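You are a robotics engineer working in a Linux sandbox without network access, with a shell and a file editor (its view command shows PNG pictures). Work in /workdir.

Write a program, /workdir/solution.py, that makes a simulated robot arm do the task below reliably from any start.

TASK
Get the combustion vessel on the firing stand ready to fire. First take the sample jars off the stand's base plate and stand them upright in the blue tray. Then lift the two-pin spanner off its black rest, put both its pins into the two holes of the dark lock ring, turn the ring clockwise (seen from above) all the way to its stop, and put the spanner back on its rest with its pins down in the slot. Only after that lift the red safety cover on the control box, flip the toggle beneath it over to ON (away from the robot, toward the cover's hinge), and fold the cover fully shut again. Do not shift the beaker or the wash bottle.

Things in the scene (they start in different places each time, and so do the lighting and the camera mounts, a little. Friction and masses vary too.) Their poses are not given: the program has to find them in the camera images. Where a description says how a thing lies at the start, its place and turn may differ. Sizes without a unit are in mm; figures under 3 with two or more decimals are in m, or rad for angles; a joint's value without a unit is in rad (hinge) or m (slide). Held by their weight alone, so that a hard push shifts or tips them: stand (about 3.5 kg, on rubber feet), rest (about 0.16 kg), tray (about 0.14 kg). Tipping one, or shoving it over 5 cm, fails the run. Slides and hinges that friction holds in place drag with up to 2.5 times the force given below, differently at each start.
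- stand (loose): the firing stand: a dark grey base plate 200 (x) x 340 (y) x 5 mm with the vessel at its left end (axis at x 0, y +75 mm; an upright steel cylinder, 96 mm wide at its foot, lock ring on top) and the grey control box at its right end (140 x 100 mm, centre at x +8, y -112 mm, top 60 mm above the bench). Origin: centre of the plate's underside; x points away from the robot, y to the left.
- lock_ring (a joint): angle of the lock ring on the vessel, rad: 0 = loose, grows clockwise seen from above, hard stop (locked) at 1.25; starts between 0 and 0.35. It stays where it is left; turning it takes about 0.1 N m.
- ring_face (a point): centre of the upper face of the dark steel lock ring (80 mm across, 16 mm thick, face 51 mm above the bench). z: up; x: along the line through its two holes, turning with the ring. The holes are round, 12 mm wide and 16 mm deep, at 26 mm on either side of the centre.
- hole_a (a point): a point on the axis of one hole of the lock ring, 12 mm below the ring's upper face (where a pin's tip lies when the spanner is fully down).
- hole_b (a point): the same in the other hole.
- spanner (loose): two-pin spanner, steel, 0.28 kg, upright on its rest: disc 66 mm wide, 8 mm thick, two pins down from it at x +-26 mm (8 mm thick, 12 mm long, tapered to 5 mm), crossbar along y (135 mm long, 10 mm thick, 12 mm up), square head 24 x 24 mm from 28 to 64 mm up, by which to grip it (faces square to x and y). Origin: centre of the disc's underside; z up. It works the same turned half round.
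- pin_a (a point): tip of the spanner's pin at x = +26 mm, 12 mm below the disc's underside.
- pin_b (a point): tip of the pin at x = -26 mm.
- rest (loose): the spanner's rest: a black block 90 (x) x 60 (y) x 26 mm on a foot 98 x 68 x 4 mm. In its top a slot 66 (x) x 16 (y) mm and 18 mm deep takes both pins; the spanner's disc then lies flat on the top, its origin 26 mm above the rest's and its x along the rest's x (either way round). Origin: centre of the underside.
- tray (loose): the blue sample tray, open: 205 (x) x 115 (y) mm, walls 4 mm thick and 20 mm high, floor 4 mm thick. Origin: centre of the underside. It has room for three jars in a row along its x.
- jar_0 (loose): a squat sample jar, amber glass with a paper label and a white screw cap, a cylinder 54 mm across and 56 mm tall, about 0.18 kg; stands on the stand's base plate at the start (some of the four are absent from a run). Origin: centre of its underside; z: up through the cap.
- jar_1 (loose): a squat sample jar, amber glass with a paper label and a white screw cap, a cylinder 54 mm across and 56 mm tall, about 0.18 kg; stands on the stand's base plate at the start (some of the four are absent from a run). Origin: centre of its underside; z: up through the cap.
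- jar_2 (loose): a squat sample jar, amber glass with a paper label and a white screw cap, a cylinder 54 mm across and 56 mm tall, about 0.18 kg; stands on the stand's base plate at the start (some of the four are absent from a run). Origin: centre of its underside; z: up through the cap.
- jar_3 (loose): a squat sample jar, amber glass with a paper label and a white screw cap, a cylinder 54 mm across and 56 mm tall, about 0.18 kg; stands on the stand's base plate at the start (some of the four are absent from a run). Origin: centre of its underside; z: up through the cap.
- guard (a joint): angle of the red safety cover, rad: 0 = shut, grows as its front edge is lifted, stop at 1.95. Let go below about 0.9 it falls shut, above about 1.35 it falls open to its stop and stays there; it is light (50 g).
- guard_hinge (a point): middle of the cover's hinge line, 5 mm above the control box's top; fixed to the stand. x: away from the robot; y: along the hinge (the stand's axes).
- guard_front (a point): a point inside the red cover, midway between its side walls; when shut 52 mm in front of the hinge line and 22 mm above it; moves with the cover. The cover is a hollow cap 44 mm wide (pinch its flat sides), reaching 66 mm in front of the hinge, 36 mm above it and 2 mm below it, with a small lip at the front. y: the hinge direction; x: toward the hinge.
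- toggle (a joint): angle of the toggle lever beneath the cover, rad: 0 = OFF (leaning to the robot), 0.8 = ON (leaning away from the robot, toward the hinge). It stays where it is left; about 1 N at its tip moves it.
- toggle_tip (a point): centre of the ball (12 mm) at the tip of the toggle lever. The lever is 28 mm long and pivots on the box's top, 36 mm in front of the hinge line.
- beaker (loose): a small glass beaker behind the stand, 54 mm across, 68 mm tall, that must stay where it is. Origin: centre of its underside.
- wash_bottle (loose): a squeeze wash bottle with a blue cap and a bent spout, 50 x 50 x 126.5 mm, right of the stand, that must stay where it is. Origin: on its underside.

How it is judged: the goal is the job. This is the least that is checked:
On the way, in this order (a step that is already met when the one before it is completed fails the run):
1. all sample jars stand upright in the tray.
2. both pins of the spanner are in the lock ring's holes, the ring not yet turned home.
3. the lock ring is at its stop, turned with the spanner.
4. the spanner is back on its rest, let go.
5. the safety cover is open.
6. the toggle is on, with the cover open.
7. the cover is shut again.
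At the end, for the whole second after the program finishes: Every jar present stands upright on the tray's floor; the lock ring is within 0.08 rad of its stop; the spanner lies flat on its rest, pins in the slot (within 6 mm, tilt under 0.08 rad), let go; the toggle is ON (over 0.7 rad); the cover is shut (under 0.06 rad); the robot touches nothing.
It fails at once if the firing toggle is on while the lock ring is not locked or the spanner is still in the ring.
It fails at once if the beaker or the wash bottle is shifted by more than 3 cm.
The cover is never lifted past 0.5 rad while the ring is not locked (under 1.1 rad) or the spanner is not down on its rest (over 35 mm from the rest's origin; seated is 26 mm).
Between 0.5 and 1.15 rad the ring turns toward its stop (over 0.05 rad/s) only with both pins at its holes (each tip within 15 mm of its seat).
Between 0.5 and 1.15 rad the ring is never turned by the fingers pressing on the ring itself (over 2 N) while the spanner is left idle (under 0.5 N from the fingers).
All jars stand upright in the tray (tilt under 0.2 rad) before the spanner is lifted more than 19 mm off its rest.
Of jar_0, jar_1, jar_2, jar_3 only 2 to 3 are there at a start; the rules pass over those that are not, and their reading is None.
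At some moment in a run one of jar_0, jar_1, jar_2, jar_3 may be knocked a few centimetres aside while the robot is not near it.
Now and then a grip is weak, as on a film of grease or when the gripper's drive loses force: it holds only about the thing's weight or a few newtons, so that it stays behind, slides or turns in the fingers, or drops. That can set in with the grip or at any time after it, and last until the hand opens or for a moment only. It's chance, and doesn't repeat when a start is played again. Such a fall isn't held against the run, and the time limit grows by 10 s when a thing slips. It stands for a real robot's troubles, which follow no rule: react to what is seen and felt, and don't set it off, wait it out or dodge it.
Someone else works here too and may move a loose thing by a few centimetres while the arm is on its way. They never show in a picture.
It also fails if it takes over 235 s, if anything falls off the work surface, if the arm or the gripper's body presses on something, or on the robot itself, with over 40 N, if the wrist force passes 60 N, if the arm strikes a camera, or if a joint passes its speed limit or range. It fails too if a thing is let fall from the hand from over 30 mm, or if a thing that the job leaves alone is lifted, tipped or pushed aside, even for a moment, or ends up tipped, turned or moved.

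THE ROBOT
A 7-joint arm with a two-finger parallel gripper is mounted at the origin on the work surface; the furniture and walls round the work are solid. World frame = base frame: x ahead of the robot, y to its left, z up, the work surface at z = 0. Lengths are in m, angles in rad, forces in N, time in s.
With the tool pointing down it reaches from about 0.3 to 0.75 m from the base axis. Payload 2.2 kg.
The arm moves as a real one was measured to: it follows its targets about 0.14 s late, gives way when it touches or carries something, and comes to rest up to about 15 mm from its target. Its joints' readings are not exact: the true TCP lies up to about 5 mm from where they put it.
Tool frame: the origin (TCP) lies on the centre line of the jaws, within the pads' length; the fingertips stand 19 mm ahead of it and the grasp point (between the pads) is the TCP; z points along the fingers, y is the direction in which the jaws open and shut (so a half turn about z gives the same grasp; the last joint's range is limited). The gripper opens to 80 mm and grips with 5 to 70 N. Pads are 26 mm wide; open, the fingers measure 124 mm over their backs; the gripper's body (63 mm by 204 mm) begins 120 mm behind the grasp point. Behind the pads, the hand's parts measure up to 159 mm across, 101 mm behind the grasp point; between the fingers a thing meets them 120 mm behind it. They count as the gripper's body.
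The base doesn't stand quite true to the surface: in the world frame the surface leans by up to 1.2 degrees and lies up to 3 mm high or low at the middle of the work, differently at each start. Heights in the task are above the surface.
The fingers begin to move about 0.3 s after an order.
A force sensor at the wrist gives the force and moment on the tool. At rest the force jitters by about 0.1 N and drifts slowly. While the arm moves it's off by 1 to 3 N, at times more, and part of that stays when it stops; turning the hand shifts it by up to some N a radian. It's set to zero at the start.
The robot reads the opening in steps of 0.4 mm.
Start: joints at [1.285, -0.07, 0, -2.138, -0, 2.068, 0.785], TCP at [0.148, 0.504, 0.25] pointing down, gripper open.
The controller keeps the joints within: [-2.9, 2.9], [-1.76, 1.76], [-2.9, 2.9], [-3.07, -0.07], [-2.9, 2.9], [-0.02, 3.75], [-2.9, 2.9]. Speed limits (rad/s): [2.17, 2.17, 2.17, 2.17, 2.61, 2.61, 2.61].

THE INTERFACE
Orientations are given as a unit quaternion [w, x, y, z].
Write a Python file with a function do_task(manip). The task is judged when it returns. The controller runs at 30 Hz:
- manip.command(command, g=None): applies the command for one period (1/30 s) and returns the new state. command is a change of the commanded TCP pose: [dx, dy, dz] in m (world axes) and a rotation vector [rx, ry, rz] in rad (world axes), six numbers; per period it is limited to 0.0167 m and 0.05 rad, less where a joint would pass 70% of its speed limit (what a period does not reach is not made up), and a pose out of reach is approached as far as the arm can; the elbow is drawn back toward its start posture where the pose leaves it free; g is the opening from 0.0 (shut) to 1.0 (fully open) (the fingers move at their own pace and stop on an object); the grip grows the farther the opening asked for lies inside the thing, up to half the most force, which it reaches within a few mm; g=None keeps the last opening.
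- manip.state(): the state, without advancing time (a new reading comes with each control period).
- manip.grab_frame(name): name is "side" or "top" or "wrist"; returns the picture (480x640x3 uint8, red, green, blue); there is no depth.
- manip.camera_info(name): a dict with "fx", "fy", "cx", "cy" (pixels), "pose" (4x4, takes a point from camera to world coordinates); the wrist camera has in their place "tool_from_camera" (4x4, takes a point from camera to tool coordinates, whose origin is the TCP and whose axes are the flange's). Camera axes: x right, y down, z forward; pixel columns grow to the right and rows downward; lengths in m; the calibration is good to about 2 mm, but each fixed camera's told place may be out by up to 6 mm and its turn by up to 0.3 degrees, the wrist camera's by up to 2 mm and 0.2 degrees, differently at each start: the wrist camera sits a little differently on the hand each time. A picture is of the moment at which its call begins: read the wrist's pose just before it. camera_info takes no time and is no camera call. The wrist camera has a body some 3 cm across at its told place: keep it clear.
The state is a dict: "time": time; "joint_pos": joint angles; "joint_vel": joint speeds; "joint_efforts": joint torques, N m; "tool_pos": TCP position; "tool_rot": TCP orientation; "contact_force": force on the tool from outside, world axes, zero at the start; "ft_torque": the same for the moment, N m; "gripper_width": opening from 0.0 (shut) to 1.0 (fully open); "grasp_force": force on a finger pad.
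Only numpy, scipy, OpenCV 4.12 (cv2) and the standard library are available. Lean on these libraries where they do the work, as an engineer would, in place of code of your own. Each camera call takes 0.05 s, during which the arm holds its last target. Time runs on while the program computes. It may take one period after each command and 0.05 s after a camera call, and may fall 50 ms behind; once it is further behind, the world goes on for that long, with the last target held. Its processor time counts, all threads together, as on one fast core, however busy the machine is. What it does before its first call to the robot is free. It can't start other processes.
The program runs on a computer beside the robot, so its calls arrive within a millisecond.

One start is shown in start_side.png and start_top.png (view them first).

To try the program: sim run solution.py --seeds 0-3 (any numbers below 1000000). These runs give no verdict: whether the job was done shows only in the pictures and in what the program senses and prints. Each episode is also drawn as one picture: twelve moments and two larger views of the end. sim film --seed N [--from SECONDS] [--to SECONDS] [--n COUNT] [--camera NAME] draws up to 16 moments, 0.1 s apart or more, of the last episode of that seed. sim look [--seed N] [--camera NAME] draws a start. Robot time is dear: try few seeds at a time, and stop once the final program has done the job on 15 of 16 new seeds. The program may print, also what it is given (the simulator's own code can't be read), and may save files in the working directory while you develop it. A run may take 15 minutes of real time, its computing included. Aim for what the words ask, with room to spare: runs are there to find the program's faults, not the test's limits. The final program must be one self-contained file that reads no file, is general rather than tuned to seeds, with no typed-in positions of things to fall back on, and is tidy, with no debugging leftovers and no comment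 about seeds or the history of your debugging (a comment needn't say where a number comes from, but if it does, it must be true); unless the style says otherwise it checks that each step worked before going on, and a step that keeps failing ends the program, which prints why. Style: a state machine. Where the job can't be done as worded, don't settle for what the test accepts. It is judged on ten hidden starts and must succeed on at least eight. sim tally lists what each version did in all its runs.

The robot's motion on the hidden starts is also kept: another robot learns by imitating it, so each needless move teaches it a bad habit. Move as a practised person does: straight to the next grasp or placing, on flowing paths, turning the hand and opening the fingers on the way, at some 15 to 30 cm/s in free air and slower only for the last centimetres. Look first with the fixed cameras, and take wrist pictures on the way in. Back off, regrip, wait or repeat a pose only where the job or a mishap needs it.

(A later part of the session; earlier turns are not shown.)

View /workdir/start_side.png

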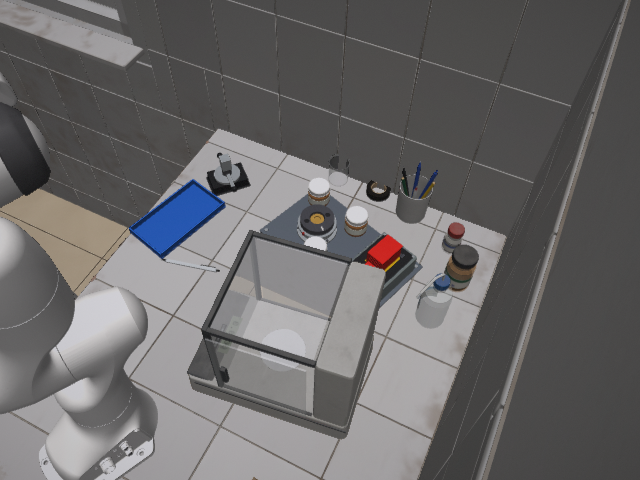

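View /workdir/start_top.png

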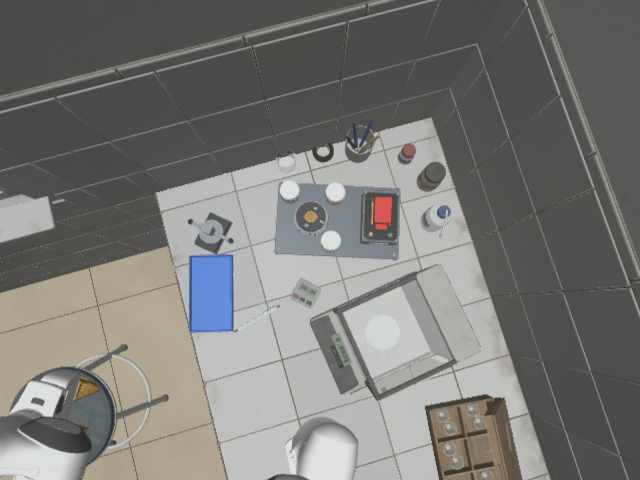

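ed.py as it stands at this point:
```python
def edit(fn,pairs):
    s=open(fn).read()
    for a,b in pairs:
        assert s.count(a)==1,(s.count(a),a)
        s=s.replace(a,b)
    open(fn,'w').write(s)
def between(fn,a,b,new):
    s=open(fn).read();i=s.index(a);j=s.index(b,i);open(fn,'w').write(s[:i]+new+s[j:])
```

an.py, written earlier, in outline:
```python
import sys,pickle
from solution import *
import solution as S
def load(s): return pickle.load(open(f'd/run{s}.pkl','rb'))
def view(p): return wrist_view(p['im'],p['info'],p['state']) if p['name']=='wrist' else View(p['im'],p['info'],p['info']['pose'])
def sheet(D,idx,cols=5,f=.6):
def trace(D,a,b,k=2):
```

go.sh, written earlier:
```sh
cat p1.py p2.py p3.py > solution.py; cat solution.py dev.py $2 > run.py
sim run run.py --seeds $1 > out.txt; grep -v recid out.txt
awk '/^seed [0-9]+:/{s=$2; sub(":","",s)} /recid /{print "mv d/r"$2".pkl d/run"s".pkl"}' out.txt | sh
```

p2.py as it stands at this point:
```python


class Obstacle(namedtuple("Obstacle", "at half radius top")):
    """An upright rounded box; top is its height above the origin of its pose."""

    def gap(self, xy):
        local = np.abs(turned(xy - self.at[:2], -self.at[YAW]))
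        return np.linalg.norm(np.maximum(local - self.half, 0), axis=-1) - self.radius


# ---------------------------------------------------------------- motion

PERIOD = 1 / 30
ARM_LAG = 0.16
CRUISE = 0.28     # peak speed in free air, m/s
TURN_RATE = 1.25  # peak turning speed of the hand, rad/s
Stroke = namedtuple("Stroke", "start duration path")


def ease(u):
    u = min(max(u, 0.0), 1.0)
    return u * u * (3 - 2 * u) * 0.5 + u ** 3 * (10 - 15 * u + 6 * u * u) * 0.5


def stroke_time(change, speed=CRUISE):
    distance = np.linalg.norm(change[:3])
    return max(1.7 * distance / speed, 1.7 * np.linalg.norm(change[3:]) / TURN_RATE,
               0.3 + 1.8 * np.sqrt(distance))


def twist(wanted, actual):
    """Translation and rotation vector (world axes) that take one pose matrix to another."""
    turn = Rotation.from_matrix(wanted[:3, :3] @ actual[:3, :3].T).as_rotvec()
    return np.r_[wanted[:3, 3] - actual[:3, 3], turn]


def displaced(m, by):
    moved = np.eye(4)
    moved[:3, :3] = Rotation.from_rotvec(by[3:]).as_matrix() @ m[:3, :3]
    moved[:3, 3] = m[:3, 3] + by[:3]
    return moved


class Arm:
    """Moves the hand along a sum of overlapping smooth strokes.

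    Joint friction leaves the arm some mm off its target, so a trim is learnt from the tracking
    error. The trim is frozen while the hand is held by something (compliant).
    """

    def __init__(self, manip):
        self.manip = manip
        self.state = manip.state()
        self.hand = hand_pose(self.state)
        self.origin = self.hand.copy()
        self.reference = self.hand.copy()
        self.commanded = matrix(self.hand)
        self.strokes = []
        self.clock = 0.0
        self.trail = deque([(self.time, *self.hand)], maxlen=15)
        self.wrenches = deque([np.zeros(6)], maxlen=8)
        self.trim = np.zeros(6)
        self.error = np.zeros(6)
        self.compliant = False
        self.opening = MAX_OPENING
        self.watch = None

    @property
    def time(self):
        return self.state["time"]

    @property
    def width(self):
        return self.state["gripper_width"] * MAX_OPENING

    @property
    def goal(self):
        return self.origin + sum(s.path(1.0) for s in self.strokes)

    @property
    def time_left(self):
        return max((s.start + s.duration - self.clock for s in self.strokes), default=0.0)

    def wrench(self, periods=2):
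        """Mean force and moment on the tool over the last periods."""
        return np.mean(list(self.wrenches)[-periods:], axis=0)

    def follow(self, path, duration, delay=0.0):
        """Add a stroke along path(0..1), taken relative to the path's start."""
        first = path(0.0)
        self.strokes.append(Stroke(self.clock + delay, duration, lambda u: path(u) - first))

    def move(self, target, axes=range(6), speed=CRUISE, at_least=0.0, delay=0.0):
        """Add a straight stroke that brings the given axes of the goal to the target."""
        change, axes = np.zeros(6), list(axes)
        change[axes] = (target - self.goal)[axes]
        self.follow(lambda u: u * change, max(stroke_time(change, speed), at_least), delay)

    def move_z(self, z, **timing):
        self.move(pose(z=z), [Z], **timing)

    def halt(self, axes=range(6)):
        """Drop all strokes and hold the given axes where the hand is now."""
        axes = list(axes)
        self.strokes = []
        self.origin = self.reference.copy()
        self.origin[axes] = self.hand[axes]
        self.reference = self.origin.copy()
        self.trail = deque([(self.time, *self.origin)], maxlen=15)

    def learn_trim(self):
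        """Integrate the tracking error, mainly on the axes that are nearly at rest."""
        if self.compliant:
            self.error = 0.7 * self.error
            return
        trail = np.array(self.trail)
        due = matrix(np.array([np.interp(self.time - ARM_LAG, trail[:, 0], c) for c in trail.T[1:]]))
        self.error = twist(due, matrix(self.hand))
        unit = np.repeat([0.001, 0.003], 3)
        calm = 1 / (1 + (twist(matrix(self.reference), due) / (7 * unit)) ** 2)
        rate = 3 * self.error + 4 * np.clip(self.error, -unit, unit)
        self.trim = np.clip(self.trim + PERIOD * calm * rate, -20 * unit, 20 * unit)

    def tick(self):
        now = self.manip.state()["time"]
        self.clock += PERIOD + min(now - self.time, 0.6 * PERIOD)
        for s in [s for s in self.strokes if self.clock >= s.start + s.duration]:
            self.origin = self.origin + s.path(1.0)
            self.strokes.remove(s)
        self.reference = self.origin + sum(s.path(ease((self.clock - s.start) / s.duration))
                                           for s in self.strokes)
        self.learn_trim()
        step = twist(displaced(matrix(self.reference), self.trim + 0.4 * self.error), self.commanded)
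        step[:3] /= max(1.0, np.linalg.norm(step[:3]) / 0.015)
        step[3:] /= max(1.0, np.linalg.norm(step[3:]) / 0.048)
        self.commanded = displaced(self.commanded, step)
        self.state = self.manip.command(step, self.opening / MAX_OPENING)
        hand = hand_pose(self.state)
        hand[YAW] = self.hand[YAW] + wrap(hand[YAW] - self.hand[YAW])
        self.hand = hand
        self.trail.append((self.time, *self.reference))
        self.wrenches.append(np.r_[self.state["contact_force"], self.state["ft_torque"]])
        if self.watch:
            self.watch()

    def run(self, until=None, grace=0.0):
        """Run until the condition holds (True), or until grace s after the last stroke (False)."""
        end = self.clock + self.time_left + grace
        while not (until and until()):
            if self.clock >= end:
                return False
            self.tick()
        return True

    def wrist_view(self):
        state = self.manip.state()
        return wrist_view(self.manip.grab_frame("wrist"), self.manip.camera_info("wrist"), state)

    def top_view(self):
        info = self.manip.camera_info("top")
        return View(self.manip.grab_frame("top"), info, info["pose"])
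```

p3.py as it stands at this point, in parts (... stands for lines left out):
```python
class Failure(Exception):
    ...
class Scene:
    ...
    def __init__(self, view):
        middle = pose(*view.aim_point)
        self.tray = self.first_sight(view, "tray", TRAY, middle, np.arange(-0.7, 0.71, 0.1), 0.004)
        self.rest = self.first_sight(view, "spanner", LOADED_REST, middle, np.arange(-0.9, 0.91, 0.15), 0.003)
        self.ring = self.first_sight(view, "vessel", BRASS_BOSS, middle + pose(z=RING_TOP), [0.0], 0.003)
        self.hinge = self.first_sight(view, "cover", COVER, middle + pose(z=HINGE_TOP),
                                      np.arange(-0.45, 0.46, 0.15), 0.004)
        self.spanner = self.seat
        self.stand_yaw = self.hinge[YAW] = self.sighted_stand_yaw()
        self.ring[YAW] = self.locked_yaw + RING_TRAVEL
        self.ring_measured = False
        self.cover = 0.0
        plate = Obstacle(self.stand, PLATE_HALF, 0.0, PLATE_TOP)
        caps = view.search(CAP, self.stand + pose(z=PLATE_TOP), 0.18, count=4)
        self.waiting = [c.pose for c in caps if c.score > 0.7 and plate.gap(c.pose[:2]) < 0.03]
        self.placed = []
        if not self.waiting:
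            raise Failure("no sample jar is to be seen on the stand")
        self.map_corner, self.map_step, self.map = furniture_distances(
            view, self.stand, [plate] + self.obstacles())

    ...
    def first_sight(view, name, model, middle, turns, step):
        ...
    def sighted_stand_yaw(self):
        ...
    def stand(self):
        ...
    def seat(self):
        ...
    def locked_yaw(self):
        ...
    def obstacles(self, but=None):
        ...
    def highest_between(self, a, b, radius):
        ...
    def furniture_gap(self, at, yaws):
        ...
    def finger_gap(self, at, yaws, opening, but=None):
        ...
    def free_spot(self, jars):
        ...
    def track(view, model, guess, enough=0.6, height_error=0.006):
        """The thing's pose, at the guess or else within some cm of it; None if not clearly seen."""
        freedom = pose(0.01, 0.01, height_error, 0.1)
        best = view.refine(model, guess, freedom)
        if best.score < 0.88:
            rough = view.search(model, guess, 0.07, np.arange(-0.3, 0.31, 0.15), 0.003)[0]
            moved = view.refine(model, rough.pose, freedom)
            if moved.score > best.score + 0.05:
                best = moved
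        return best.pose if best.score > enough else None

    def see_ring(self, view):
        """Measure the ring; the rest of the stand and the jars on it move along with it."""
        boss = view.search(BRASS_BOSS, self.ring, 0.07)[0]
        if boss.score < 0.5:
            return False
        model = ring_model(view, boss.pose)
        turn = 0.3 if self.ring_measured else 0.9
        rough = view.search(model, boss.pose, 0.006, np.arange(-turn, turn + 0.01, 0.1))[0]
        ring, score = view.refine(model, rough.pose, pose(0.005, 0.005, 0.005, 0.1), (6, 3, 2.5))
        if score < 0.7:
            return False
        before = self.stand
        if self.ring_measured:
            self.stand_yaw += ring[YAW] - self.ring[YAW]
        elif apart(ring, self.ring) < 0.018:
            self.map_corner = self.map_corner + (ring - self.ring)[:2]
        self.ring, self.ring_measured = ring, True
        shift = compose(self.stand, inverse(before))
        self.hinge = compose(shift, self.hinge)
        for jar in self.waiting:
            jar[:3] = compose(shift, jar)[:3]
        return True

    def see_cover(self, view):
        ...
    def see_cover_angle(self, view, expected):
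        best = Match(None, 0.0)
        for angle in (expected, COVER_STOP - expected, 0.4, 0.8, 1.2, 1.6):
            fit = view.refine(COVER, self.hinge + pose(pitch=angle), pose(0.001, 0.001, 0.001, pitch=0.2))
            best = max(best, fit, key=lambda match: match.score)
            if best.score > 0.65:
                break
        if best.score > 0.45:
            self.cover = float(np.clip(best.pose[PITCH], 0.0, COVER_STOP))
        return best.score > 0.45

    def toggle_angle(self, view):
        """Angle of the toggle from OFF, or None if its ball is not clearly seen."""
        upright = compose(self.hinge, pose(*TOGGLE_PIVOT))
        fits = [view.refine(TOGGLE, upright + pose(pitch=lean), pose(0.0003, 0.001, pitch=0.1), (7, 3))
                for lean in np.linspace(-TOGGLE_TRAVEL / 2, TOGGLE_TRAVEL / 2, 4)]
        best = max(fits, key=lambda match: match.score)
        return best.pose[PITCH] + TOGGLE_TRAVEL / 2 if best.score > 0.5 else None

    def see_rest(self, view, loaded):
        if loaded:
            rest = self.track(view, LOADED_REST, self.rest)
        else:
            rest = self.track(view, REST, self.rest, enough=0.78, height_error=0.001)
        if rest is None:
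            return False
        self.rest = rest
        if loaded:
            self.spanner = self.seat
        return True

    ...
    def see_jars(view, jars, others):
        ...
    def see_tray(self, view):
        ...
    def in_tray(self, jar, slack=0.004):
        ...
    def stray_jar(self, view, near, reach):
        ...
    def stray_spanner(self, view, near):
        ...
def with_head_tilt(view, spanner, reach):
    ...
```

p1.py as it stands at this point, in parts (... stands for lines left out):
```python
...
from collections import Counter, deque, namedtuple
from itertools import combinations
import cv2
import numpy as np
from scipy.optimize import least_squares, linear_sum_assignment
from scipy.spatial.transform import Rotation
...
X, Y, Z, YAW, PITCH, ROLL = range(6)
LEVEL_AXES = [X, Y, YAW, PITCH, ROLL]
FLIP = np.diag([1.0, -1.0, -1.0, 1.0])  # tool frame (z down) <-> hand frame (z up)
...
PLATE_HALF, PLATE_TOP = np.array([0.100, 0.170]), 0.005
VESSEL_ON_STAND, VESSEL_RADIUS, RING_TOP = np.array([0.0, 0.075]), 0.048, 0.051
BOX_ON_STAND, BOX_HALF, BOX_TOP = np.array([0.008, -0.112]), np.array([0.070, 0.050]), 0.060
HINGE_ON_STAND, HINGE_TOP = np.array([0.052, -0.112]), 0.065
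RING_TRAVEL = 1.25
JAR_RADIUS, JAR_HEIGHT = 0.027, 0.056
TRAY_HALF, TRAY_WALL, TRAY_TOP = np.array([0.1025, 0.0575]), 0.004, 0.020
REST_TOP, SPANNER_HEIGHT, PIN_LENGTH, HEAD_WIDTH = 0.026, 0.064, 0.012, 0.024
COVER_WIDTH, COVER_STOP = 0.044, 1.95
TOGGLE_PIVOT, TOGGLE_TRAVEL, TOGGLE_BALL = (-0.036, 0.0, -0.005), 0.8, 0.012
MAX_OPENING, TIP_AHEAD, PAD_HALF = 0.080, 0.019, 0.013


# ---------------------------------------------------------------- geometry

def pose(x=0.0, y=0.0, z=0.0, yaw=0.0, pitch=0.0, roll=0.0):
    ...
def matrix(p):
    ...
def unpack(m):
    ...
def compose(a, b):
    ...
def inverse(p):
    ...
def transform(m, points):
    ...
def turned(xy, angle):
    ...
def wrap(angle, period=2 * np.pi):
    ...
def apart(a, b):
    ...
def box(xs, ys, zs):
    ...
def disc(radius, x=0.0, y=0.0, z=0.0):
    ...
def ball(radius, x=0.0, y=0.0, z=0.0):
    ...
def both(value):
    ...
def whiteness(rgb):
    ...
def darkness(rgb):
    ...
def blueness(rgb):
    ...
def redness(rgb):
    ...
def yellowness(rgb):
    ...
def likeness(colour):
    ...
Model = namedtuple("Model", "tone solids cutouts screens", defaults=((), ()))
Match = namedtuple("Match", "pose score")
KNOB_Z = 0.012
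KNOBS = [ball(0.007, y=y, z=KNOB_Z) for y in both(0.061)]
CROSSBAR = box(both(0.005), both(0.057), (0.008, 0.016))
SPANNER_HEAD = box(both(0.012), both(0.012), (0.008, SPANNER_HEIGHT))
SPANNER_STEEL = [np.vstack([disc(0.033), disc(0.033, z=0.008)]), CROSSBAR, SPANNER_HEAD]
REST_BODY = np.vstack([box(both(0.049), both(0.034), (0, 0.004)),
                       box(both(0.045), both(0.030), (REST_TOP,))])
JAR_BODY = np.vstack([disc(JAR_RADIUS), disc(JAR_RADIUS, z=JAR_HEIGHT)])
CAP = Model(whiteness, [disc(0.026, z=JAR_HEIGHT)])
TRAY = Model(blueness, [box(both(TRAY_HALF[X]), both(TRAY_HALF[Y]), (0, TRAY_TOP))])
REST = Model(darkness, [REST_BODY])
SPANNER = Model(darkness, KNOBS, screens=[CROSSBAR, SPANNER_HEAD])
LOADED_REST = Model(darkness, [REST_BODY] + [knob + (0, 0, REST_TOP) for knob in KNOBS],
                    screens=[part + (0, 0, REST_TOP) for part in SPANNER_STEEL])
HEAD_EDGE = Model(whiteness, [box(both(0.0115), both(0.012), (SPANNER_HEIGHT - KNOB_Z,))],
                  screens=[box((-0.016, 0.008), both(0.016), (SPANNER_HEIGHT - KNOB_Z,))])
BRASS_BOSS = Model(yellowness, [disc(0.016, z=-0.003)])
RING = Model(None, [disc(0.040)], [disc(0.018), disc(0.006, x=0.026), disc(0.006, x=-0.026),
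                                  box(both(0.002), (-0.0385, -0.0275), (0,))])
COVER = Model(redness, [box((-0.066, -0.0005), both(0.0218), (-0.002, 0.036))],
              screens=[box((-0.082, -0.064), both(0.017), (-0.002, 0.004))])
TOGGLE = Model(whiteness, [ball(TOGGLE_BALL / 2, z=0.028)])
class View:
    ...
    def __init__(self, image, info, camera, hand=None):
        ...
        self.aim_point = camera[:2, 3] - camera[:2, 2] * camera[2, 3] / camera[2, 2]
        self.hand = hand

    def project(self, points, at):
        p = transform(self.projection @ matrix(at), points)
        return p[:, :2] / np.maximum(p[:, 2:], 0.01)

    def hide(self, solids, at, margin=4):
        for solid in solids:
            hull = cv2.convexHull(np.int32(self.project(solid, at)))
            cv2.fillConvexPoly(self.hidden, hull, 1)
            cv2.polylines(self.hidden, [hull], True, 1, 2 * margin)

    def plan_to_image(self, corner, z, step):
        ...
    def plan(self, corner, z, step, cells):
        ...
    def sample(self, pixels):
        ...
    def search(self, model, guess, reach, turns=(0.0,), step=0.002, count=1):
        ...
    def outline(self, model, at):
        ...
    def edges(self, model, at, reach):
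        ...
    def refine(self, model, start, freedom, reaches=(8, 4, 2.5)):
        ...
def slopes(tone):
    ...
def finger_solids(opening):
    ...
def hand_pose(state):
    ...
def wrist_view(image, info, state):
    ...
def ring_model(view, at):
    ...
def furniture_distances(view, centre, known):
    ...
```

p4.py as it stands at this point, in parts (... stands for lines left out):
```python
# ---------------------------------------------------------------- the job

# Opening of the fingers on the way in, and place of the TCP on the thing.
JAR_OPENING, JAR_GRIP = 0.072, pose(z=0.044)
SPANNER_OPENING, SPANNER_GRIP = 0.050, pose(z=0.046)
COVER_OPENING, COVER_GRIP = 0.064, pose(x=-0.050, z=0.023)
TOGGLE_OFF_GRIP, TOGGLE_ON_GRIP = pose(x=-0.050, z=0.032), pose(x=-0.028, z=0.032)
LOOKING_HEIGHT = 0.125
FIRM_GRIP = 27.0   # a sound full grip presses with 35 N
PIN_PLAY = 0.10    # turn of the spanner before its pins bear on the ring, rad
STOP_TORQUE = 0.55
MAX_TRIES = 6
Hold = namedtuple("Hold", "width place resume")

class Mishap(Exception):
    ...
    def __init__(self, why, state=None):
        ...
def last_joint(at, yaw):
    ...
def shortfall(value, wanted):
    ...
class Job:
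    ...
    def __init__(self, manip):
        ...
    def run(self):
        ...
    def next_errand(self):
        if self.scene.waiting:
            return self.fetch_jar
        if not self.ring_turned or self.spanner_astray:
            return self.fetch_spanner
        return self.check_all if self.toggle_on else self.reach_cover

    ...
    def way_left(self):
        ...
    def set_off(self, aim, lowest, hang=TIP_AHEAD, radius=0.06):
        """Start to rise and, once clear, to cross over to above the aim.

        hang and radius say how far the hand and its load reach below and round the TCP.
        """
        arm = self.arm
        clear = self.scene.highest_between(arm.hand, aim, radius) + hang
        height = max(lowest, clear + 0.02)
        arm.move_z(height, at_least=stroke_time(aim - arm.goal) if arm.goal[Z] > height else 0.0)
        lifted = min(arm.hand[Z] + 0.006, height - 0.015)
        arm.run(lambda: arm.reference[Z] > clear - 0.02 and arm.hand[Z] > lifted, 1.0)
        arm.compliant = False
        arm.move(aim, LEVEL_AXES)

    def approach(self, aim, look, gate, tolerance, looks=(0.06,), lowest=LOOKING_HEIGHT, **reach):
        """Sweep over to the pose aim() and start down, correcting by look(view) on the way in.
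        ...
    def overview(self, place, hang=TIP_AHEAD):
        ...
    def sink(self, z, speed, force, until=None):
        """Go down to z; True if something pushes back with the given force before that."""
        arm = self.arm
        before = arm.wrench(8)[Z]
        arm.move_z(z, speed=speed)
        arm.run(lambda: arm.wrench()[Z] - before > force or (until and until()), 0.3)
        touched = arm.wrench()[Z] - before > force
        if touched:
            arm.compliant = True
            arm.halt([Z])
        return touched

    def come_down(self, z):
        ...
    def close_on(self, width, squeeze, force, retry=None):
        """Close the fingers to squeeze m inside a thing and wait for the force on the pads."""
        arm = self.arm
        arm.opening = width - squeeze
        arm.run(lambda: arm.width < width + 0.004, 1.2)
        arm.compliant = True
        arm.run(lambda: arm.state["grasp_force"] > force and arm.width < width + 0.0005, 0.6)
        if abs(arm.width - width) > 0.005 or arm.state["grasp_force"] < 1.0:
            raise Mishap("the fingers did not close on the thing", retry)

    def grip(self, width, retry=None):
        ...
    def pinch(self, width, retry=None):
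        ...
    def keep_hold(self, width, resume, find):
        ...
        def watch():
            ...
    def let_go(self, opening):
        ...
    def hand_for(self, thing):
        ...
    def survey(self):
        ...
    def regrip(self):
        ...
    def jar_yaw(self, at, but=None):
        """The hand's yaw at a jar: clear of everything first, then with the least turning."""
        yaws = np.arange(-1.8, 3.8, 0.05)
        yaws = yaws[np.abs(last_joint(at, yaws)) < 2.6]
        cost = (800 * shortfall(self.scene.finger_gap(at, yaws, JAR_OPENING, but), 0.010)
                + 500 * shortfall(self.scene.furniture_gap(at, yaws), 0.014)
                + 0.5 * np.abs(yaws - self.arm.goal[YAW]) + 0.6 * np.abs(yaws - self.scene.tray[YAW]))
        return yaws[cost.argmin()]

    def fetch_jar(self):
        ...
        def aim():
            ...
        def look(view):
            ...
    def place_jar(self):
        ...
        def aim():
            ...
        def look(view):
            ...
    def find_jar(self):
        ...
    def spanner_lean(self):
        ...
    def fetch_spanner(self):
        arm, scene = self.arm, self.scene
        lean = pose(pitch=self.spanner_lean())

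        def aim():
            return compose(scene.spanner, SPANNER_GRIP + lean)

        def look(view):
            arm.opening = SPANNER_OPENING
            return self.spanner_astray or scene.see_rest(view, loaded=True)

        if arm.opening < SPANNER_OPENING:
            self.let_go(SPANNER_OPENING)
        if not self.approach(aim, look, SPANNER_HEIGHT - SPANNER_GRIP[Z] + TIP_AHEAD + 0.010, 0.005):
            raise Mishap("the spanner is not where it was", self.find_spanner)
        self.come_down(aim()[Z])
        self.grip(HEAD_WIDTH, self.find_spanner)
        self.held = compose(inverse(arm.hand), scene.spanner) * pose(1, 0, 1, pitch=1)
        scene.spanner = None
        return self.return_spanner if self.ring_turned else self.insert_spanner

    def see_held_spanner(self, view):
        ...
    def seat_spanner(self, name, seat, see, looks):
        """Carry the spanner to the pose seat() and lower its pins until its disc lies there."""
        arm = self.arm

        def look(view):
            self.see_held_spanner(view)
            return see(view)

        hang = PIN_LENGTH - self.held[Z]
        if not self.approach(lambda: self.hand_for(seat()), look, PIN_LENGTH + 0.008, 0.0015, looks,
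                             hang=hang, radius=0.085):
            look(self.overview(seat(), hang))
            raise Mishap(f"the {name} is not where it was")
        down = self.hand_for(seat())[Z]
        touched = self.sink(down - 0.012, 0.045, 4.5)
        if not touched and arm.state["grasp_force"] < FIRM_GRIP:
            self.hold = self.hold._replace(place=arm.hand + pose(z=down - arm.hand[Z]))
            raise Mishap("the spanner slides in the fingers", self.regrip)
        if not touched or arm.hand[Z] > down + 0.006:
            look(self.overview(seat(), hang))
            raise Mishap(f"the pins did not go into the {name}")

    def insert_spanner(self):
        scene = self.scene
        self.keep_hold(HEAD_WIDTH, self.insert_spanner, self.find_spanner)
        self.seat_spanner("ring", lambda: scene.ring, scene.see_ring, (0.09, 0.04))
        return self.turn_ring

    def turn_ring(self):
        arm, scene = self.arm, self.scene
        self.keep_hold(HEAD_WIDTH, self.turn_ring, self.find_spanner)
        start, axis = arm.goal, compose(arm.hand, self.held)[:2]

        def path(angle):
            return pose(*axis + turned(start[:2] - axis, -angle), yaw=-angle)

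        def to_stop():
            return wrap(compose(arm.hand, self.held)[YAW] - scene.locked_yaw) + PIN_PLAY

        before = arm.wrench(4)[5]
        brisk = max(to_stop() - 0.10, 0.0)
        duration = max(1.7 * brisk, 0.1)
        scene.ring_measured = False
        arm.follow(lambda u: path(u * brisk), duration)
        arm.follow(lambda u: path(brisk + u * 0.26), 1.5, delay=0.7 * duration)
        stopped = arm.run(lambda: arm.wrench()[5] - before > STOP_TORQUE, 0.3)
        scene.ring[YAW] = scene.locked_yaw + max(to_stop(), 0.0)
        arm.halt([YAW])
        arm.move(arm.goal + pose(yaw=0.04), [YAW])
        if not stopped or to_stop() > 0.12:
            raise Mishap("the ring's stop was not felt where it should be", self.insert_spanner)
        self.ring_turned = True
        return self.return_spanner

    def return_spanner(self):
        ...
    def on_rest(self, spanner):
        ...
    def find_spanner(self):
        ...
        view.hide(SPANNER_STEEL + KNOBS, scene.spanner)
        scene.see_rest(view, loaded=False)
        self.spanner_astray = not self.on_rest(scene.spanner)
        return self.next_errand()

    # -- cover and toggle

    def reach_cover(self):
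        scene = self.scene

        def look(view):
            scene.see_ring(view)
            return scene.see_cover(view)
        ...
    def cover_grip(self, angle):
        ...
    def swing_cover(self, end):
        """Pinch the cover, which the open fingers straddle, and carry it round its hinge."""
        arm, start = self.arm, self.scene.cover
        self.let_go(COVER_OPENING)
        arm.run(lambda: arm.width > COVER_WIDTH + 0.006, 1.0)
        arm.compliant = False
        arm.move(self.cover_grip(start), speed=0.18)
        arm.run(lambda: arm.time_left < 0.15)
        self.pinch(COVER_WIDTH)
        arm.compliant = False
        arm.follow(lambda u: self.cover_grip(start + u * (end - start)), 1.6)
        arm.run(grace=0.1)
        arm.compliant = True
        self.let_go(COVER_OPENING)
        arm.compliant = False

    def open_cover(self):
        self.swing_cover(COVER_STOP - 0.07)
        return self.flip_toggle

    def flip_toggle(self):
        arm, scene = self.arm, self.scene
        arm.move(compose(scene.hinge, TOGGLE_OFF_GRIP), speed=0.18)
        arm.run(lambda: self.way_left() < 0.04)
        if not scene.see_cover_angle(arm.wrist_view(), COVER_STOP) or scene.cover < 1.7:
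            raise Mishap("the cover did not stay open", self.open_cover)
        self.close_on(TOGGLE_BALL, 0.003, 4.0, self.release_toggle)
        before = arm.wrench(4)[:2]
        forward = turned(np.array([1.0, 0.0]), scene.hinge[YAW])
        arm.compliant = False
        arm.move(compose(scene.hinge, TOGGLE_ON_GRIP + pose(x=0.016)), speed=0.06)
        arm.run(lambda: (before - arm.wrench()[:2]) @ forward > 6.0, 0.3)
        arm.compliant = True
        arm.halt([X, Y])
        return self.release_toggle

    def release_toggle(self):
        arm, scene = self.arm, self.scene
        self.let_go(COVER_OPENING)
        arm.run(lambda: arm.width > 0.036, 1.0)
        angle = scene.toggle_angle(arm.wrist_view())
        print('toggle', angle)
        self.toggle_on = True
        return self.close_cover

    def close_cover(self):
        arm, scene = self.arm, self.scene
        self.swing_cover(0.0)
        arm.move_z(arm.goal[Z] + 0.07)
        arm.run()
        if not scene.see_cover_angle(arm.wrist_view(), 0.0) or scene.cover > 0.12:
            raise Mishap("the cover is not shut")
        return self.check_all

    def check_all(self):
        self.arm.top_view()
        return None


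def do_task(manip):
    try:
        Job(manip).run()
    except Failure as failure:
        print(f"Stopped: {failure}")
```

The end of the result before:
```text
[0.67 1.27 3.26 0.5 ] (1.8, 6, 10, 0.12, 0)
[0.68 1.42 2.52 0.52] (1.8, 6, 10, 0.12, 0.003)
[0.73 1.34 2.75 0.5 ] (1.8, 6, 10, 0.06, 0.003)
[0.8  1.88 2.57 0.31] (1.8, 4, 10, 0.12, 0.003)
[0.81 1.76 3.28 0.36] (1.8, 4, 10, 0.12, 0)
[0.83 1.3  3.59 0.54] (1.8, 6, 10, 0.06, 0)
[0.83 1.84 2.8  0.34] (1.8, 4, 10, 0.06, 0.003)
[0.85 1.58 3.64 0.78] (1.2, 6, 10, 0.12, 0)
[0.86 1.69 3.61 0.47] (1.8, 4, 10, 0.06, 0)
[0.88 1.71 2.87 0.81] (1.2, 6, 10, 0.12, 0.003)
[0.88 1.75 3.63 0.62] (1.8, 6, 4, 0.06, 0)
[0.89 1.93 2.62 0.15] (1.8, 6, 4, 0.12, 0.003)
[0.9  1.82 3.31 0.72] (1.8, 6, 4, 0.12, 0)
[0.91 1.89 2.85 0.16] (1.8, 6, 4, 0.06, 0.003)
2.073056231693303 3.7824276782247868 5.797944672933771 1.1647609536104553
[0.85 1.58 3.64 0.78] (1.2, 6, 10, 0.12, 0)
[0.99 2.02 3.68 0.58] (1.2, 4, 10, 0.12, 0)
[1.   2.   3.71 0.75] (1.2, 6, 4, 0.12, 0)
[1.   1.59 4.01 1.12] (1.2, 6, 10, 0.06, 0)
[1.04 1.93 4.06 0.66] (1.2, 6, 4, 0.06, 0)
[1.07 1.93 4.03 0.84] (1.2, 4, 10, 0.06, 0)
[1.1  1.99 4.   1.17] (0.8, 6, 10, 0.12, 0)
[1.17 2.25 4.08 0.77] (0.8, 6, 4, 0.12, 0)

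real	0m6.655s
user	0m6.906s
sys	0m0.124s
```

```bash
cd /workdir; python3 - <<'E'
from ed import *
between('p2.py','    def learn_trim','    def tick','''    def feedback(self):
        """PID correction to the command; it integrates only on the axes that are nearly at rest."""
        trail = np.array(self.trail)
        due = matrix(np.array([np.interp(self.time - ARM_LAG, trail[:, 0], c) for c in trail.T[1:]]))
        error, before = twist(due, matrix(self.hand)), self.error
        self.error = error
        if not self.compliant:
            calm = 1 / (1 + (twist(matrix(self.reference), due) / (7 * SMALL_ERROR)) ** 2)
            rate = GAIN_I * (error + 1.6 * np.clip(error, -SMALL_ERROR, SMALL_ERROR))
            self.trim = np.clip(self.trim + PERIOD * calm * rate, -20 * SMALL_ERROR, 20 * SMALL_ERROR)
        return self.trim + GAIN_P * error + GAIN_D * (error - before) / PERIOD

''')
edit('p2.py',[('''        self.learn_trim()
        step = twist(displaced(matrix(self.reference), self.trim + 0.4 * self.error), self.commanded)
''','''        step = twist(displaced(matrix(self.reference), self.feedback()), self.commanded)
'''),('Stroke = named','''GAIN_P, GAIN_I, GAIN_D, SMALL_ERROR = np.repeat(  # for translation, for rotation
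    [(1.1, 0.6), (5.0, 3.0), (0.06, 0.0), (0.001, 0.003)], 3, axis=1)
Stroke = named'''),
('''        self.reference = self.origin.copy()
        self.trail''','''        self.reference = self.origin.copy()
        self.error = np.zeros(6)
        self.trail''')])
edit('p3.py',[('''        freedom = pose(0.01, 0.01, height_error, 0.1)
''','''        if not view.covers(model, guess):
            return None
        freedom = pose(0.01, 0.01, height_error, 0.1)
'''),
('''        boss = view.search(BRASS_BOSS, self.ring, 0.07)[0]
        if boss.score < 0.5:
            return False
        model = ring_model(view, boss.pose)
        turn = 0.3 if self.ring_measured else 0.9
        rough = view.search(model, boss.pose, 0.006, np.arange(-turn, turn + 0.01, 0.1))[0]
        ring, score = view.refine(model, rough.pose, pose(0.005, 0.005, 0.005, 0.1), (6, 3, 2.5))
        if score < 0.7:
            return False
''','''        freedom, reaches, score = pose(0.005, 0.005, 0.005, 0.1), (6, 3, 2.5), 0.0
        if self.ring_measured:
            ring, score = view.refine(ring_model(view, self.ring), self.ring, freedom, reaches)
        if score < 0.85:
            boss = view.search(BRASS_BOSS, self.ring, 0.07)[0]
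            if boss.score < 0.5:
                return False
            model, turn = ring_model(view, boss.pose), 0.3 if self.ring_measured else 0.9
            rough = view.search(model, boss.pose, 0.006, np.arange(-turn, turn + 0.01, 0.1))[0]
            ring, score = view.refine(model, rough.pose, freedom, reaches)
            if score < 0.7:
                return False
''')])
edit('p1.py',[('''    def hide(self''','''    def covers(self, model, at):
        """Whether some part of the model lies within the picture's frame."""
        pixels = self.project(np.vstack(model.solids), at)
        return ((pixels > 0) & (pixels < self.hidden.shape[::-1])).all(axis=1).any()

    def hide(self''')])
edit('p4.py',[('''            arm.compliant = True
            arm.halt([Z])
        return touched''','''            arm.compliant = True
            arm.halt([X, Y, Z])
        return touched'''),
('''        cost = (800 * shortfall(self.scene.finger_gap(at, yaws, JAR_OPENING, but), 0.010)
                + 500 * shortfall(self.scene.furniture_gap(at, yaws), 0.014)
                + 0.5 * np.abs(yaws - self.arm.goal[YAW]) + 0.6 * np.abs(yaws - self.scene.tray[YAW]))
''','''        reluctance = 1.5 if apart(self.arm.goal, at) < 0.02 else 0.4
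        cost = ((shortfall(self.scene.finger_gap(at, yaws, JAR_OPENING, but), 0.012) / 0.004) ** 2
                + (shortfall(self.scene.furniture_gap(at, yaws), 0.016) / 0.006) ** 2
                + reluctance * np.abs(yaws - self.arm.goal[YAW]) + 0.7 * np.abs(yaws - self.scene.tray[YAW]))
'''),
('PIN_LENGTH + 0.008, 0.0015','PIN_LENGTH + 0.010, 0.002'),
('''        arm.compliant = False
        arm.follow(lambda u: self.cover_grip(start + u * (end - start)), 1.6)
        arm.run(grace=0.1)
        arm.compliant = True
        self.let_go''','''        arm.follow(lambda u: self.cover_grip(start + u * (end - start)), 1.6)
        arm.run(grace=0.1)
        arm.halt([X, Y, Z])
        self.let_go'''),
('self.swing_cover(COVER_STOP - 0.07)','self.swing_cover(COVER_STOP)'),('self.swing_cover(0.0)','self.swing_cover(-0.08)'),
('TOGGLE_OFF_GRIP, TOGGLE_ON_GRIP = pose(x=-0.050, z=0.032), pose(x=-0.028, z=0.032)\n','TOGGLE_GRIP = pose(x=-0.002, z=0.011)\n'),
])
between('p4.py','    def flip_toggle','    def close_cover','''    def toggle_grip(self, angle):
        pivot = compose(self.scene.hinge, pose(*TOGGLE_PIVOT, pitch=angle - TOGGLE_TRAVEL / 2))
        return compose(pose(*compose(pivot, pose(z=TOGGLE_LENGTH))[:3], self.scene.hinge[YAW]), TOGGLE_GRIP)

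    def flip_toggle(self):
        """Pinch the toggle's ball and push it over until its stop is felt."""
        arm, scene = self.arm, self.scene
        arm.compliant = False
        arm.move(self.toggle_grip(scene.toggle), speed=0.18)
        arm.run(lambda: self.way_left() < 0.04)
        if not scene.see_cover_angle(arm.wrist_view(), COVER_STOP) or scene.cover < 1.7:
            raise Mishap("the cover did not stay open", self.open_cover)
        self.close_on(TOGGLE_BALL, 0.0045, 2.5, self.release_toggle)
        before = arm.wrench(4)[:2]
        forward = turned(np.array([1.0, 0.0]), scene.hinge[YAW])
        arm.move(compose(self.toggle_grip(TOGGLE_TRAVEL), pose(x=0.013)), speed=0.07)
        arm.run(lambda: (before - arm.wrench()[:2]) @ forward > 5.5, 0.2)
        arm.halt([X, Y])
        return self.release_toggle

    def release_toggle(self):
        arm, scene = self.arm, self.scene
        self.let_go(COVER_OPENING)
        arm.run(lambda: arm.width > 0.036, 1.0)
        if not scene.see_toggle(arm.wrist_view()) or scene.toggle < 0.72:
            raise Mishap("the toggle is not seen to be on", self.flip_toggle)
        self.toggle_on = True
        return self.close_cover

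''')
between('p4.py','    def check_all','def do_task','''    def check_all(self):
        """See from above that nothing was upset while the hand was at the control box."""
        scene, view = self.scene, self.arm.top_view()
        if not scene.see_tray(view):
            raise Mishap("the tray is not to be seen")
        standing = [j for j in scene.see_jars(view, scene.placed, []) if scene.in_tray(j, 0.007)]
        if len(standing) < len(scene.placed):
            scene.placed = standing
            self.overview(scene.tray)
            raise Mishap("a jar no longer stands in the tray", self.find_jar)
        if not scene.see_rest(view, loaded=True):
            self.overview(scene.rest)
            raise Mishap("the spanner is no longer on its rest", self.find_spanner)
        print(f"{self.arm.time:.1f} s: ready to fire")
        return None


''')
edit('p4.py',[('scene.cover > 0.12','scene.cover > 0.15')])
between('p3.py','    def toggle_angle','    def see_rest','''    def see_toggle(self, view):
        upright = compose(self.hinge, pose(*TOGGLE_PIVOT))
        fits = [view.refine(TOGGLE, upright + pose(pitch=lean), pose(0.0003, 0.001, pitch=0.1), (7, 3))
                for lean in np.linspace(-TOGGLE_TRAVEL / 2, TOGGLE_TRAVEL / 2, 4)]
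        toggle, score = max(fits, key=lambda match: match.score)
        self.toggle = TOGGLE_TRAVEL / 2 + (toggle[PITCH] if score > 0.4 else 0.0)
        return score > 0.4

''')
edit('p3.py',[('        self.cover = 0.0\n','        self.cover = self.toggle = 0.0\n'),
('''                    break
        if best.score > 0.45''','''                    break
        if best.score > 0.45''')][:1])
edit('p1.py',[('TOGGLE_PIVOT, TOGGLE_TRAVEL, TOGGLE_BALL = (-0.036, 0.0, -0.005), 0.8, 0.012','TOGGLE_PIVOT, TOGGLE_LENGTH, TOGGLE_BALL, TOGGLE_TRAVEL = (-0.036, 0.0, -0.005), 0.028, 0.012, 0.8'),('z=0.028)','z=TOGGLE_LENGTH)')])
E
cat > summ.py <<'E'
from an import *
for s in sys.argv[1:]:
    D=load(s);L=D['log'];print('== seed',s,'T %.1f'%L[-1]['time'],'q7max %.2f'%max(l['joint_pos'][6] for l in L),'touch',[e[1].split()[1] for e in D['ev'] if e[1].startswith('touch')])
    F=[(n,po,sc,p['phase']) for p in D['pics'] for n,po,sc in p['fits']]
    r=[f for f in F if f[0]=='RING' and f[3]=='reach_cover' and f[2]>.7];c=[f for f in F if f[0]=='COVER' and f[3]=='reach_cover' and f[2]>.6]
    if r and c: print('  ring short %.3f'%(r[-1][1][3]-c[-1][1][3]+np.pi/2),'toggle',[(round(float(f[1][4])+.4,2),round(float(f[2]),2)) for f in F if f[0]=='TOGGLE' and f[2]>.2],'cover',[(round(float(f[1][4]),2),round(float(f[2]),2)) for f in F if f[0]=='COVER' and f[3] in('flip_toggle','close_cover')],'final',[(f[0],round(float(f[2]),2)) for f in F if f[3]=='check_all'])
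    w=[l for l in L if l['phase'] in('place_jar','insert_spanner','turn_ring','return_spanner') and l['g']*80 in (44,14) or 0]
    w=[l for l in L if l['phase'] in('place_jar','insert_spanner','turn_ring','return_spanner') and l['g']*80<45 and l['grasp_force']<30]
    if w: print('  weak',[(round(l['time'],2),l['phase'][:6],round(l['grasp_force'])) for l in w][:: max(1,len(w)//10)])
E
sh go.sh 6-9; python3 summ.py 6 7 8 9; python3 an.py 6 >/dev/null
```

View /workdir/pics/b.png

```text
seed 6: ran (49.63 s, 0.36 s of it while the program computed)
  peaks (forces smoothed over 0.04 s; joint_speed as a share of its limit): {'wrist_N': 7.08, 'joint_speed': 0.52}; upsets: ['jar_1 knocked at 25.9 s']
  printed:
    23.0 s, insert_spanner: the grip is weak
    48.0 s: ready to fire
    end 48.1
seed 7: ran (41.83 s, 0.28 s of it while the program computed)
  peaks (forces smoothed over 0.04 s; joint_speed as a share of its limit): {'wrist_N': 8.65, 'joint_speed': 0.45}; upsets: ['jar_0 knocked at 27.3 s']
  printed:
    40.2 s: ready to fire
    end 40.3
seed 8: ran (59.61 s, 0.33 s of it while the program computed)
  peaks (forces smoothed over 0.04 s; joint_speed as a share of its limit): {'wrist_N': 7.84, 'joint_speed': 0.54}; upsets: ['tray was moved 16 mm at 2.2 s', 'jar_3 knocked at 13.5 s']
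  printed:
    11.8 s, place_jar: the grip is weak
    25.5 s, place_jar: the jar does not stand in the tray
    30.9 s, place_jar: the jar does not stand in the tray
    58.0 s: ready to fire
    end 58.1
seed 9: ran (51.0 s, 0.3 s of it while the program computed)
  peaks (forces smoothed over 0.04 s; joint_speed as a share of its limit): {'wrist_N': 7.61, 'joint_speed': 0.67}; upsets: ['tray was moved 22 mm at 3.8 s', 'jar_3 knocked at 37.2 s']
  printed:
    7.9 s, place_jar: the jar does not stand in the tray
    14.4 s, place_jar: the jar does not stand in the tray
    49.4 s: ready to fire
    end 49.5
seed 6 drawn, picture: /workdir/pics/film_25_6.png
seed 7 drawn, picture: /workdir/pics/film_25_7.png
seed 8 drawn, picture: /workdir/pics/film_25_8.png
seed 9 drawn, picture: /workdir/pics/film_25_9.png
4 run
== seed 6 T 48.0 q7max 2.64 touch ['12.9', '16.6', '15.2', '12.5', '14.0']
  ring short -0.009 toggle [(0.65, 0.21), (0.78, 0.71)] cover [(1.96, 0.9), (0.09, 0.96)] final [('TRAY', 0.95), ('CAP', 1.0), ('CAP', 1.0), ('CAP', 1.0), ('CAP', 0.46), ('LOADED_REST', 1.0)]
  weak [(22.97, 'insert', 18), (23.0, 'insert', 16)]
== seed 7 T 40.2 q7max 2.57 touch ['13.6', '16.4', '12.4', '14.2']
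  ring short -0.002 toggle [(0.79, 0.71)] cover [(1.94, 0.93), (0.11, 0.99)] final [('TRAY', 1.0), ('CAP', 1.0), ('CAP', 1.0), ('CAP', 0.46), ('CAP', 0.38), ('LOADED_REST', 1.0)]
== seed 8 T 58.0 q7max 2.43 touch ['15.1', '17.2', '19.7', '20.9', '12.1', '14.6']
  ring short -0.011 toggle [(0.81, 0.71)] cover [(1.96, 0.9), (0.1, 0.96)] final [('TRAY', 0.93), ('CAP', 1.0), ('CAP', 1.0), ('CAP', 1.0), ('LOADED_REST', 1.0)]
  weak [(11.75, 'place_', 24), (11.78, 'place_', 18)]
== seed 9 T 49.4 q7max 2.44 touch ['14.3', '23.9', '14.2', '12.0', '14.6']
  ring short 0.001 toggle [(0.79, 0.67)] cover [(1.96, 0.9), (0.1, 0.99)] final [('TRAY', 0.97), ('CAP', 1.0), ('CAP', 1.0), ('CAP', 1.0), ('CAP', 0.5), ('LOADED_REST', 1.0)]
```

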